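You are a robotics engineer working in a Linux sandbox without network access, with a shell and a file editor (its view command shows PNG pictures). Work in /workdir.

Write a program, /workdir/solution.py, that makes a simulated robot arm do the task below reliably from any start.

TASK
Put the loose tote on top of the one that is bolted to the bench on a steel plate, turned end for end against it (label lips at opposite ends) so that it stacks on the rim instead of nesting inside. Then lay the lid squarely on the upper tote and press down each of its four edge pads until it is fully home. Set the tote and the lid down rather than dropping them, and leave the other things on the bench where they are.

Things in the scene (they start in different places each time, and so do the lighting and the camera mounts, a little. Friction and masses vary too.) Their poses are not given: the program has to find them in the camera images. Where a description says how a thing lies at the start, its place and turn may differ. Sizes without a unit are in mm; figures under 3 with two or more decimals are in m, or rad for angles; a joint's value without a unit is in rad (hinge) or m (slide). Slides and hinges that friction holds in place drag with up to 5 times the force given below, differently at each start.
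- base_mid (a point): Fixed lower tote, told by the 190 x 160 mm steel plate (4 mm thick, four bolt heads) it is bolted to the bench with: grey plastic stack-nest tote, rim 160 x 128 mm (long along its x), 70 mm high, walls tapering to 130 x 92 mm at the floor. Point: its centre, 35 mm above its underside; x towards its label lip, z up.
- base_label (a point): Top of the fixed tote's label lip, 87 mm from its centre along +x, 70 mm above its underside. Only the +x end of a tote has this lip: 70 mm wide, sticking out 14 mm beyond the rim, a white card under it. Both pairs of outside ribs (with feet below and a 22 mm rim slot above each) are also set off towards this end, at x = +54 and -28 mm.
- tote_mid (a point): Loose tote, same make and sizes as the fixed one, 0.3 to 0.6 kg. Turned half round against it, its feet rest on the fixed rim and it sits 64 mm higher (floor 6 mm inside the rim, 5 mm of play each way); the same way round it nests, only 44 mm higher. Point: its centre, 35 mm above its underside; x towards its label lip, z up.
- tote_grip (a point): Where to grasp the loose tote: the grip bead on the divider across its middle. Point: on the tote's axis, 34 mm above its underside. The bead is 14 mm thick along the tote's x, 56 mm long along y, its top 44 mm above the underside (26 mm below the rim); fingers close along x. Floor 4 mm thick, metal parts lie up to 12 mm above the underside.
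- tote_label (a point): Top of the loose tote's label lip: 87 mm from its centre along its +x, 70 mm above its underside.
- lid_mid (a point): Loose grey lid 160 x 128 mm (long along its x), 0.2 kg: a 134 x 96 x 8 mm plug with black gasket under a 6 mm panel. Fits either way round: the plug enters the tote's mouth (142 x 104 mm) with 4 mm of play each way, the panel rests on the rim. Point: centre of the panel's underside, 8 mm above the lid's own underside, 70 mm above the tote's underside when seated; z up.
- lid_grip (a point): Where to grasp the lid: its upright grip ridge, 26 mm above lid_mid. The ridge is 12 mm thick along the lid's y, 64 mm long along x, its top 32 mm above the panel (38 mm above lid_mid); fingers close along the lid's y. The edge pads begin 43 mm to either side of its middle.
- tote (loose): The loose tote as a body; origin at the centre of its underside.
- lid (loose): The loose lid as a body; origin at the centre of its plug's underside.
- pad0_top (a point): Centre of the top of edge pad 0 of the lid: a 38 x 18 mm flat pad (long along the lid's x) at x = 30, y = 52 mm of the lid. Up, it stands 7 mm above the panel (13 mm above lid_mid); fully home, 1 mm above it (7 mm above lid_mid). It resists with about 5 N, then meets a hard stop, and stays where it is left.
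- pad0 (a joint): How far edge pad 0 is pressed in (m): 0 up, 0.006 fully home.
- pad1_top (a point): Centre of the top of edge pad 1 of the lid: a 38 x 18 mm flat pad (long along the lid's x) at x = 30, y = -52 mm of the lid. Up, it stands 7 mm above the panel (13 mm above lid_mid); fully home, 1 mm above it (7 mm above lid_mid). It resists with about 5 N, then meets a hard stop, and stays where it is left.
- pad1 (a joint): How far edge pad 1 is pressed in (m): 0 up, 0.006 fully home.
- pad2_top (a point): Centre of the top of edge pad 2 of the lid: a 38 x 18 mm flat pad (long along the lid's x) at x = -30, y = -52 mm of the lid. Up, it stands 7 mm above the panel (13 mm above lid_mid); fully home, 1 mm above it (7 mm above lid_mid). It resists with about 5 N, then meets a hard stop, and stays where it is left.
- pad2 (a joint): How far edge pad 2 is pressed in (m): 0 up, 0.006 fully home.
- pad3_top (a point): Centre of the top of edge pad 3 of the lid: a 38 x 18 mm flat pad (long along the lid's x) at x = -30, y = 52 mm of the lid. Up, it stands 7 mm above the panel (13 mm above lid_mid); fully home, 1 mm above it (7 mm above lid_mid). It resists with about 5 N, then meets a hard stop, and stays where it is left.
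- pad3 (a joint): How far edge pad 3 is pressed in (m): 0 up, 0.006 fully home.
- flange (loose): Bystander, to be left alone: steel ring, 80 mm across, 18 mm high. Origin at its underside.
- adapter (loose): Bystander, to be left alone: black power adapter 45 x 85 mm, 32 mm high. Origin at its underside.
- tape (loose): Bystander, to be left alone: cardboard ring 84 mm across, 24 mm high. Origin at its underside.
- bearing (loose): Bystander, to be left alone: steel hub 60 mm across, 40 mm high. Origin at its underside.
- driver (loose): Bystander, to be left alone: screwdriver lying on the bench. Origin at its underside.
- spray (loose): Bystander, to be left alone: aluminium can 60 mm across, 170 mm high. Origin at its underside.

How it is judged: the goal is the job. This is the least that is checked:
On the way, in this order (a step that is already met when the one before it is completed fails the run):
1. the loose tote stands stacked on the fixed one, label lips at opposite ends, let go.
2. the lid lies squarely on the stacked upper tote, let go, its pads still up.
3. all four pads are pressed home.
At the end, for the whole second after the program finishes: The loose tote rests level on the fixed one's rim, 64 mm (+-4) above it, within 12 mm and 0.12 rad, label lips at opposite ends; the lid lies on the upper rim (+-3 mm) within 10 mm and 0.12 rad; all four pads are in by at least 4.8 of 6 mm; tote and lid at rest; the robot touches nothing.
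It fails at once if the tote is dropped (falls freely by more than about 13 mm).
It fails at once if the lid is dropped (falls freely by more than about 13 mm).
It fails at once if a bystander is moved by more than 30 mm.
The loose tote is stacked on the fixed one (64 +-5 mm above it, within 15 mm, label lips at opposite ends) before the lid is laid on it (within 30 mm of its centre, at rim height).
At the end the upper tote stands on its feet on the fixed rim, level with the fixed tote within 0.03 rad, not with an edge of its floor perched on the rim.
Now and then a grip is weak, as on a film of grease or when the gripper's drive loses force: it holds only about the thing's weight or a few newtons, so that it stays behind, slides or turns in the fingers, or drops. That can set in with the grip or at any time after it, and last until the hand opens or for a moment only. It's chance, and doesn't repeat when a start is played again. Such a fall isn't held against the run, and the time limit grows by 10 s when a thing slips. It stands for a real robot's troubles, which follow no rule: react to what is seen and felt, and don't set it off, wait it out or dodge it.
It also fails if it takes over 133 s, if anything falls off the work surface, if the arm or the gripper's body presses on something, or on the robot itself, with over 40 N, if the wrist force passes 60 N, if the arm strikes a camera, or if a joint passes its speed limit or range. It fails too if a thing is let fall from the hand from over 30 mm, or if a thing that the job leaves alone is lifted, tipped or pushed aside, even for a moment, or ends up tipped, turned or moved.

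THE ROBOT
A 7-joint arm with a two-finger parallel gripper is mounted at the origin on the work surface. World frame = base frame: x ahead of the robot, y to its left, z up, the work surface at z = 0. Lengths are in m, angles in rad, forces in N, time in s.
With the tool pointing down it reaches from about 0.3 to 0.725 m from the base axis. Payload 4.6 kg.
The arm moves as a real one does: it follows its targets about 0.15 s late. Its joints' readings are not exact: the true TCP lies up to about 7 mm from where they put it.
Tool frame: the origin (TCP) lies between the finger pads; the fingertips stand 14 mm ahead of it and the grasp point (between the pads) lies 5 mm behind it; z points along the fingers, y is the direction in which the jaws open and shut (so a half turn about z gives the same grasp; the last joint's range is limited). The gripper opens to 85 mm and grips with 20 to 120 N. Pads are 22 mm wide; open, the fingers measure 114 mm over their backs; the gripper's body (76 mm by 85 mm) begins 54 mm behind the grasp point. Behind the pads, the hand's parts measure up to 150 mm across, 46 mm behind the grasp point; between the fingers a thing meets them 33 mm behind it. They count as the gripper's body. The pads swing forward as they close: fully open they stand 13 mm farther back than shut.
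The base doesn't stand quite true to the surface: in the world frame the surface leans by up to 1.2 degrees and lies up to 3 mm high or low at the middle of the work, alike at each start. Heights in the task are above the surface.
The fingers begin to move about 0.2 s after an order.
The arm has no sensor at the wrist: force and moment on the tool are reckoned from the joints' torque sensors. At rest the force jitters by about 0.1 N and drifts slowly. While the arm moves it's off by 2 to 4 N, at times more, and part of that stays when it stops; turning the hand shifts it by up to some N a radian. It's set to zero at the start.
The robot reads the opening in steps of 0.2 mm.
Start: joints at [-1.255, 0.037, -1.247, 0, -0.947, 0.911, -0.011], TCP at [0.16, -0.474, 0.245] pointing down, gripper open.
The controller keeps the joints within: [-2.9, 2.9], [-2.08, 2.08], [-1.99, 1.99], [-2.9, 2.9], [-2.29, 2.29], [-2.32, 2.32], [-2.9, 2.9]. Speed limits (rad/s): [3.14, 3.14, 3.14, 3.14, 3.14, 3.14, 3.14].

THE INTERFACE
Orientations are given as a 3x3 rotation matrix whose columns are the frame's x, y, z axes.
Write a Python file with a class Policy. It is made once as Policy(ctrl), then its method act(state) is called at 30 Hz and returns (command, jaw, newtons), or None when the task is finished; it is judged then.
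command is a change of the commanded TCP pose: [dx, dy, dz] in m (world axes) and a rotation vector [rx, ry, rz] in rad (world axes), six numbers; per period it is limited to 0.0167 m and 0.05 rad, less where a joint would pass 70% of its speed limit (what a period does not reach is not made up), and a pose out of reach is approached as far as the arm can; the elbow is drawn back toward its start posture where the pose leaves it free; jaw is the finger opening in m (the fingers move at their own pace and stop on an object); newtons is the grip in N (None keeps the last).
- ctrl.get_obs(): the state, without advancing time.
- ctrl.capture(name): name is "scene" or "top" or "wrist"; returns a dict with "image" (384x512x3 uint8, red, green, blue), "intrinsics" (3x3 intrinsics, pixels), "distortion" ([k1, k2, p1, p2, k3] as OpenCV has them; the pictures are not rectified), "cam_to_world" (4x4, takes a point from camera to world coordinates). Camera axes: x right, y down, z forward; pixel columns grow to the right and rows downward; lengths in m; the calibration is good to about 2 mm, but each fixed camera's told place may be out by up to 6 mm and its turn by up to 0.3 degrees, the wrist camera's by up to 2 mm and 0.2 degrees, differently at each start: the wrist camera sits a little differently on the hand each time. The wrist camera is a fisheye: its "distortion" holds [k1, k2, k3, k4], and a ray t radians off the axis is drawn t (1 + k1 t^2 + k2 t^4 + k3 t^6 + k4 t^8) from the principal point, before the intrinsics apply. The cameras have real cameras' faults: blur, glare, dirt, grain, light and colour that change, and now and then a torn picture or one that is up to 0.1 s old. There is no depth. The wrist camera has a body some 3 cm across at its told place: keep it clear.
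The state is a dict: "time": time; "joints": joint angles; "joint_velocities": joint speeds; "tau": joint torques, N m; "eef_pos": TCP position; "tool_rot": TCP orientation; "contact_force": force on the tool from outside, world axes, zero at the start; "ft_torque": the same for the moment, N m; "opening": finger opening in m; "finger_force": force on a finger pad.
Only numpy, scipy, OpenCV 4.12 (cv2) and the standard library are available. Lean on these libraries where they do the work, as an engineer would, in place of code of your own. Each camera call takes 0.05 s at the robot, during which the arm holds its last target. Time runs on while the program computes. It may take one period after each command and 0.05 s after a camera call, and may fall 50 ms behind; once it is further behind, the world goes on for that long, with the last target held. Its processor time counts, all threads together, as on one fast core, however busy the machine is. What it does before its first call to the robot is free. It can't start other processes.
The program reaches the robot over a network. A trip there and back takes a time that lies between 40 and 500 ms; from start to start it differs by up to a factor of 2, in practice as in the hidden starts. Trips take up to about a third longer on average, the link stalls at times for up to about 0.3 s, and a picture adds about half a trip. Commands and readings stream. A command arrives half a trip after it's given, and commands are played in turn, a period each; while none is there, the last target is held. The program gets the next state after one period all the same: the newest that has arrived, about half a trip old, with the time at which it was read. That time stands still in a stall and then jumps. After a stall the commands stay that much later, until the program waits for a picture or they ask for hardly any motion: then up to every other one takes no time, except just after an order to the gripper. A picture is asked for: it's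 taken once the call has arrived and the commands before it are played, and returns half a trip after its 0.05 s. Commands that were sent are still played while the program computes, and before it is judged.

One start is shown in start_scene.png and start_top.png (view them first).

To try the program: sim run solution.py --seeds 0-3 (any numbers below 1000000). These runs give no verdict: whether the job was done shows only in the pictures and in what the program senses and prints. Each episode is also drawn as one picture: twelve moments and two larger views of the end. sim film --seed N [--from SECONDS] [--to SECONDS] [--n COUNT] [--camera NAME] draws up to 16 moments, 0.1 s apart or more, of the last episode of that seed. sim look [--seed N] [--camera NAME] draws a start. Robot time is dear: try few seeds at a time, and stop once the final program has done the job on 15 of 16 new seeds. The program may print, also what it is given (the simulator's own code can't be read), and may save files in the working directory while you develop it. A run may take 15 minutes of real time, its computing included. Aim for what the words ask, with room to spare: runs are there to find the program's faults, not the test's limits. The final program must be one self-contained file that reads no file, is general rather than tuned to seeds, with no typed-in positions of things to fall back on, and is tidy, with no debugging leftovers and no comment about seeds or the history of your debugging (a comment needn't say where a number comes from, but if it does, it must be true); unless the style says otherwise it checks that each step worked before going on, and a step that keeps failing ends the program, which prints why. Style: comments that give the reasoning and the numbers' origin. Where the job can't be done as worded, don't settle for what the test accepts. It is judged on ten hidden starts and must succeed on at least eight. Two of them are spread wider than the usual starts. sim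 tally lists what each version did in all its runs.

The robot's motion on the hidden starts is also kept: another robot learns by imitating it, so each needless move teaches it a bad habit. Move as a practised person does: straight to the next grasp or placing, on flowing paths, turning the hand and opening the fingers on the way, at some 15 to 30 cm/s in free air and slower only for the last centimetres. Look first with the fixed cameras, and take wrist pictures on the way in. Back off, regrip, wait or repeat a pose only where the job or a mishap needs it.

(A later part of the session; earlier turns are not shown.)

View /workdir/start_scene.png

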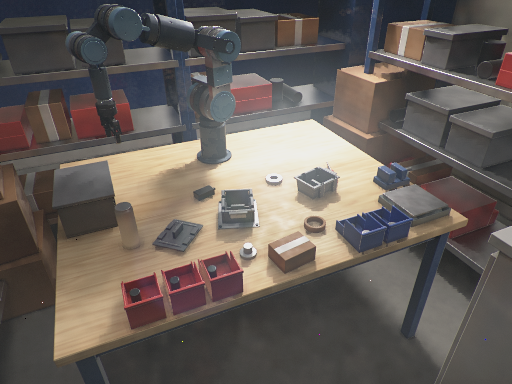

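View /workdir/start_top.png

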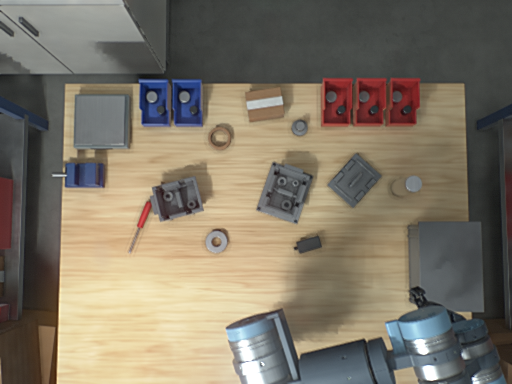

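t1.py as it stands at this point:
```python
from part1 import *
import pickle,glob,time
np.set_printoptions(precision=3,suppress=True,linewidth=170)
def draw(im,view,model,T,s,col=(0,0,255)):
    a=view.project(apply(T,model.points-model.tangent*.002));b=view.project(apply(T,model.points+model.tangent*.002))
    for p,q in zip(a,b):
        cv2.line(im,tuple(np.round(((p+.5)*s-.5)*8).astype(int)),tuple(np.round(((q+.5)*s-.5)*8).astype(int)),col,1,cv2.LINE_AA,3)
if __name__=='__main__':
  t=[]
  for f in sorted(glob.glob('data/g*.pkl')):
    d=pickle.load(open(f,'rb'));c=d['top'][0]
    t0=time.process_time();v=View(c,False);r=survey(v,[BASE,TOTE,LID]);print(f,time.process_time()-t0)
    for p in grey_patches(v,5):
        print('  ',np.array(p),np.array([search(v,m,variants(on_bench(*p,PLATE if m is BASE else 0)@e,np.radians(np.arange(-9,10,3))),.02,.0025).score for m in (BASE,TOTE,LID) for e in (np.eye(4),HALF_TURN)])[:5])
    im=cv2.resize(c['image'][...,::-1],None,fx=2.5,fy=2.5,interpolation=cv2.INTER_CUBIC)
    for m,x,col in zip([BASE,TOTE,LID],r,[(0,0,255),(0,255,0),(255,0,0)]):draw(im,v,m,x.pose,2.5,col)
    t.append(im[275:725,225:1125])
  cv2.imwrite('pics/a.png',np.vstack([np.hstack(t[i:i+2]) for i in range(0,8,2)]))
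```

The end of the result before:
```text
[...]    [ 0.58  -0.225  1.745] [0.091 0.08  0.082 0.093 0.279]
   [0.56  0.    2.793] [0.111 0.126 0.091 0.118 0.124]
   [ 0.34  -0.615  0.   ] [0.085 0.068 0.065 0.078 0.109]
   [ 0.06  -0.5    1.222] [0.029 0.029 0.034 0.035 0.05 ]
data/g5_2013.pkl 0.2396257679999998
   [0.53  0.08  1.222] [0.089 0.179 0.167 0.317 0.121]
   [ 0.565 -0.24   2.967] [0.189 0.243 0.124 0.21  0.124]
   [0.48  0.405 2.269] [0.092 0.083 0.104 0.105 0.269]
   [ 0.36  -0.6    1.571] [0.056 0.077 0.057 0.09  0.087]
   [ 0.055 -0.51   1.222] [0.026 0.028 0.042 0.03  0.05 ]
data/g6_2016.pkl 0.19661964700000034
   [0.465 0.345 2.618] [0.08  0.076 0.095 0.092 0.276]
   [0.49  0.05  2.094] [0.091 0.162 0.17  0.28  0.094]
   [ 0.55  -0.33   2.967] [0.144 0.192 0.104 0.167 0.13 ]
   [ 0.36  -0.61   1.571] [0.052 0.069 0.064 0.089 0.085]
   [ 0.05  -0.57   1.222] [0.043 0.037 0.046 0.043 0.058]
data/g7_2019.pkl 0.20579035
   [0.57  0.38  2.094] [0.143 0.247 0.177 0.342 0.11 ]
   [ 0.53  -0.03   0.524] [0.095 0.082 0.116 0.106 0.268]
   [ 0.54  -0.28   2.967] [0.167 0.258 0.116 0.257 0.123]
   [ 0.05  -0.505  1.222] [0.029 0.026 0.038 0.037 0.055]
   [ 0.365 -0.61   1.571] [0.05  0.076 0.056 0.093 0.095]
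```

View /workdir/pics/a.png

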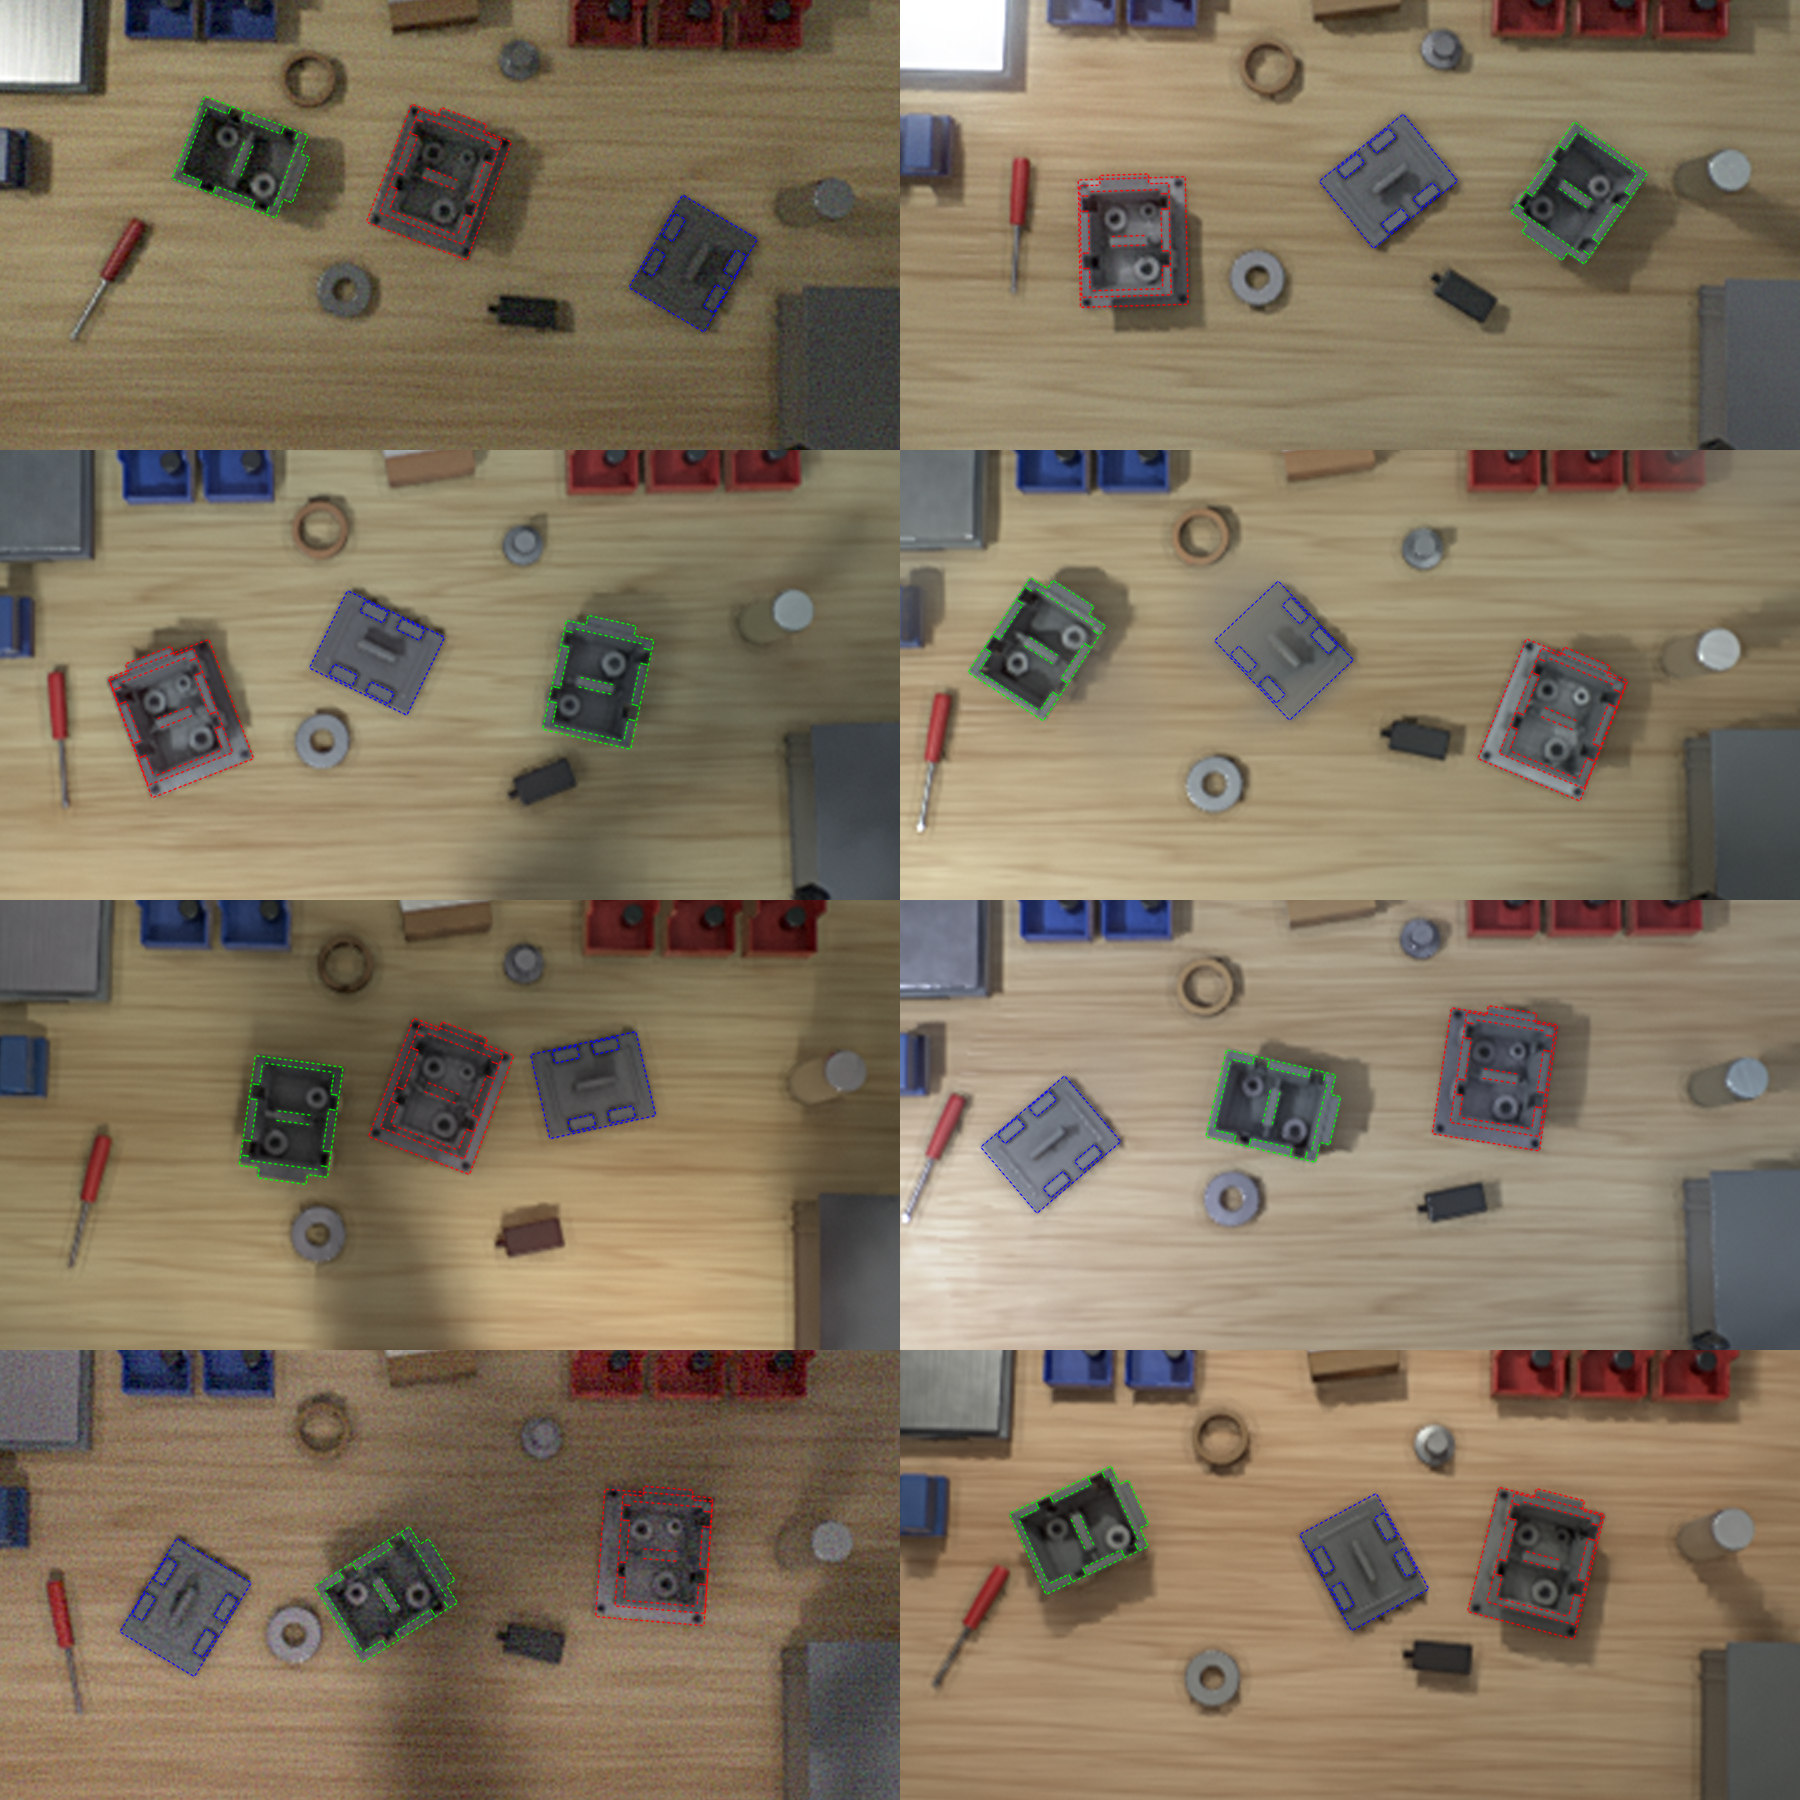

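```bash
cd /workdir; cat > t2.py <<'E'
from t1 import *
t=[]
for f in sorted(glob.glob('data/g*.pkl')):
    d=pickle.load(open(f,'rb'))
    for k in (0,1):
        v=View(d['top'][k],False);r=survey(v,[BASE,TOTE,LID]);s=View(d['scene'][k],False)
        print(f,[np.array([search(w,m,variants(x.pose@e,np.radians([-2,0,2])),.025,.0025).score for e in (np.eye(4),HALF_TURN)]) for m,x in zip((BASE,TOTE),r) for w in (v,s)])
d=pickle.load(open('data/g4_1989.pkl','rb'))
cv2.imwrite('pics/b.png',np.hstack([cv2.resize(c['image'][140:230,220:310,::-1],None,fx=8,fy=8,interpolation=cv2.INTER_CUBIC) for c in d['top']]))
t=[]
for f in ('3033','3032'):
    log,caps=pickle.load(open('data/s_%s.pkl'%f,'rb'))
    r=survey(View(caps[0][1],False),[BASE,TOTE,LID])
    for c in caps[2:8]:
        t0=time.process_time()
        v=View(c[1],True);v.hide_hand(0.05)
        i=np.argmin([np.linalg.norm(x.pose[:2,3]-c[3][:2]) for x in r]);m=[BASE,TOTE,LID][i];T=r[i].pose
        s=search(v,m,variants(T,np.radians([-3,-1.5,0,1.5,3]),[-.006,0,.006]),.025,.001)
        t1=time.process_time()
        F=refine(v,m,s.pose,T,0.05)
        t2=time.process_time()
        s2=search(v,m,variants(T@HALF_TURN,np.radians([-3,-1.5,0,1.5,3]),[-.006,0,.006]),.025,.001)
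        print(m.name,T[:3,3]*1000,s.pose[:3,3]*1000,F.pose[:3,3]*1000,np.degrees([yaw_of(F.pose),*F.pose[:2,2]]),np.array([s.score,s2.score,F.score,t1-t0,t2-t1]))
        im=c[1]['image'][...,::-1].copy();im[v.free==0]//=2;im[v.free==0,0]+=50
        im=cv2.resize(im,None,fx=1.75,fy=1.75,interpolation=cv2.INTER_CUBIC);draw(im,v,m,F.pose,1.75);t.append(im[80:620,130:730])
cv2.imwrite('pics/a.png',np.vstack([np.hstack(t[i:i+3]) for i in range(0,12,3)]))
E
python3 t2.py
```

View /workdir/pics/a.png

View /workdir/pics/b.png

```text
data/g0_1062.pkl [array([0.179, 0.124]), array([0.225, 0.138]), array([0.318, 0.16 ]), array([0.265, 0.158])]
data/g0_1062.pkl [array([0.173, 0.123]), array([0.225, 0.138]), array([0.316, 0.161]), array([0.267, 0.158])]
data/g1_1061.pkl [array([0.254, 0.176]), array([0.134, 0.085]), array([0.332, 0.187]), array([0.253, 0.147])]
data/g1_1061.pkl [array([0.255, 0.177]), array([0.133, 0.085]), array([0.331, 0.186]), array([0.253, 0.147])]
data/g2_1059.pkl [array([0.248, 0.181]), array([0.14 , 0.079]), array([0.315, 0.163]), array([0.286, 0.175])]
data/g2_1059.pkl [array([0.247, 0.181]), array([0.139, 0.077]), array([0.315, 0.162]), array([0.286, 0.176])]
data/g3_1058.pkl [array([0.235, 0.164]), array([0.193, 0.115]), array([0.336, 0.182]), array([0.275, 0.163])]
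data/g3_1058.pkl [array([0.235, 0.164]), array([0.194, 0.125]), array([0.336, 0.183]), array([0.28 , 0.171])]
data/g4_1989.pkl [array([0.126, 0.111]), array([0.209, 0.138]), array([0.295, 0.148]), array([0.235, 0.138])]
data/g4_1989.pkl [array([0.127, 0.111]), array([0.208, 0.139]), array([0.296, 0.148]), array([0.236, 0.139])]
data/g5_2013.pkl [array([0.242, 0.188]), array([0.221, 0.137]), array([0.321, 0.177]), array([0.251, 0.146])]
data/g5_2013.pkl [array([0.243, 0.189]), array([0.228, 0.139]), array([0.321, 0.177]), array([0.253, 0.135])]
data/g6_2016.pkl [array([0.201, 0.149]), array([0.202, 0.117]), array([0.285, 0.168]), array([0.237, 0.145])]
data/g6_2016.pkl [array([0.2  , 0.137]), array([0.2  , 0.111]), array([0.279, 0.17 ]), array([0.237, 0.139])]
data/g7_2019.pkl [array([0.261, 0.172]), array([0.188, 0.124]), array([0.347, 0.179]), array([0.213, 0.134])]
data/g7_2019.pkl [array([0.26 , 0.171]), array([0.188, 0.124]), array([0.342, 0.179]), array([0.215, 0.131])]
fixed tote [ 449.784 -327.927    2.237] [ 449.923 -330.081   -3.791] [ 450.307 -331.712   -2.371] [-21.535   0.15    1.479] [0.177 0.136 0.649 0.025 0.017]
fixed tote [ 449.784 -327.927    2.237] [ 451.625 -328.63    -3.773] [ 452.567 -328.573   -2.564] [-21.675  -1.055  -0.94 ] [0.218 0.172 0.728 0.022 0.015]
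lid [553.522  64.686   3.341] [550.013  65.516   3.352] [550.716  65.321   4.246] [45.321 -0.938 -0.629] [0.352 0.352 0.964 0.017 0.014]
lid [553.522  64.686   3.341] [550.063  66.93    3.37 ] [550.173  67.333   4.724] [45.264  0.384 -2.188] [0.274 0.274 0.905 0.017 0.012]
tote [553.17  413.135   7.871] [546.755 416.031  13.909] [546.33  416.705  11.188] [-31.904  -0.275  -0.994] [0.189 0.124 0.679 0.018 0.014]
tote [553.17  413.135   7.871] [547.049 414.647  13.891] [547.924 416.203  12.179] [-31.854  -0.321  -2.225] [0.215 0.145 0.83  0.018 0.014]
tote [ 488.807 -225.067   -0.426] [ 498.999 -233.791   -0.539] [ 499.926 -233.613   -0.083] [-14.56   -0.308  -1.002] [0.294 0.193 0.922 0.018 0.014]
tote [ 488.807 -225.067   -0.426] [ 500.698 -235.245   -0.558] [ 502.302 -235.135   -0.308] [-14.59   -0.882  -0.82 ] [0.273 0.17  0.912 0.017 0.011]
lid [546.25   92.157   3.698] [553.781  82.709   3.575] [554.181  83.107   4.324] [63.405 -1.018 -0.45 ] [0.364 0.364 0.964 0.017 0.013]
lid [546.25   92.157   3.698] [556.034  84.928   3.604] [555.524  85.128   4.874] [63.396 -0.191 -1.586] [0.287 0.287 0.918 0.017 0.012]
fixed tote [455.639 385.469  11.512] [458.289 381.113  11.455] [458.516 382.338  11.159] [20.884 -0.191 -2.089] [0.199 0.152 0.678 0.022 0.018]
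fixed tote [455.639 385.469  11.512] [458.973 379.234  11.431] [459.11  379.302  10.98 ] [21.075 -0.432 -1.419] [0.208 0.152 0.806 0.022 0.014]
```

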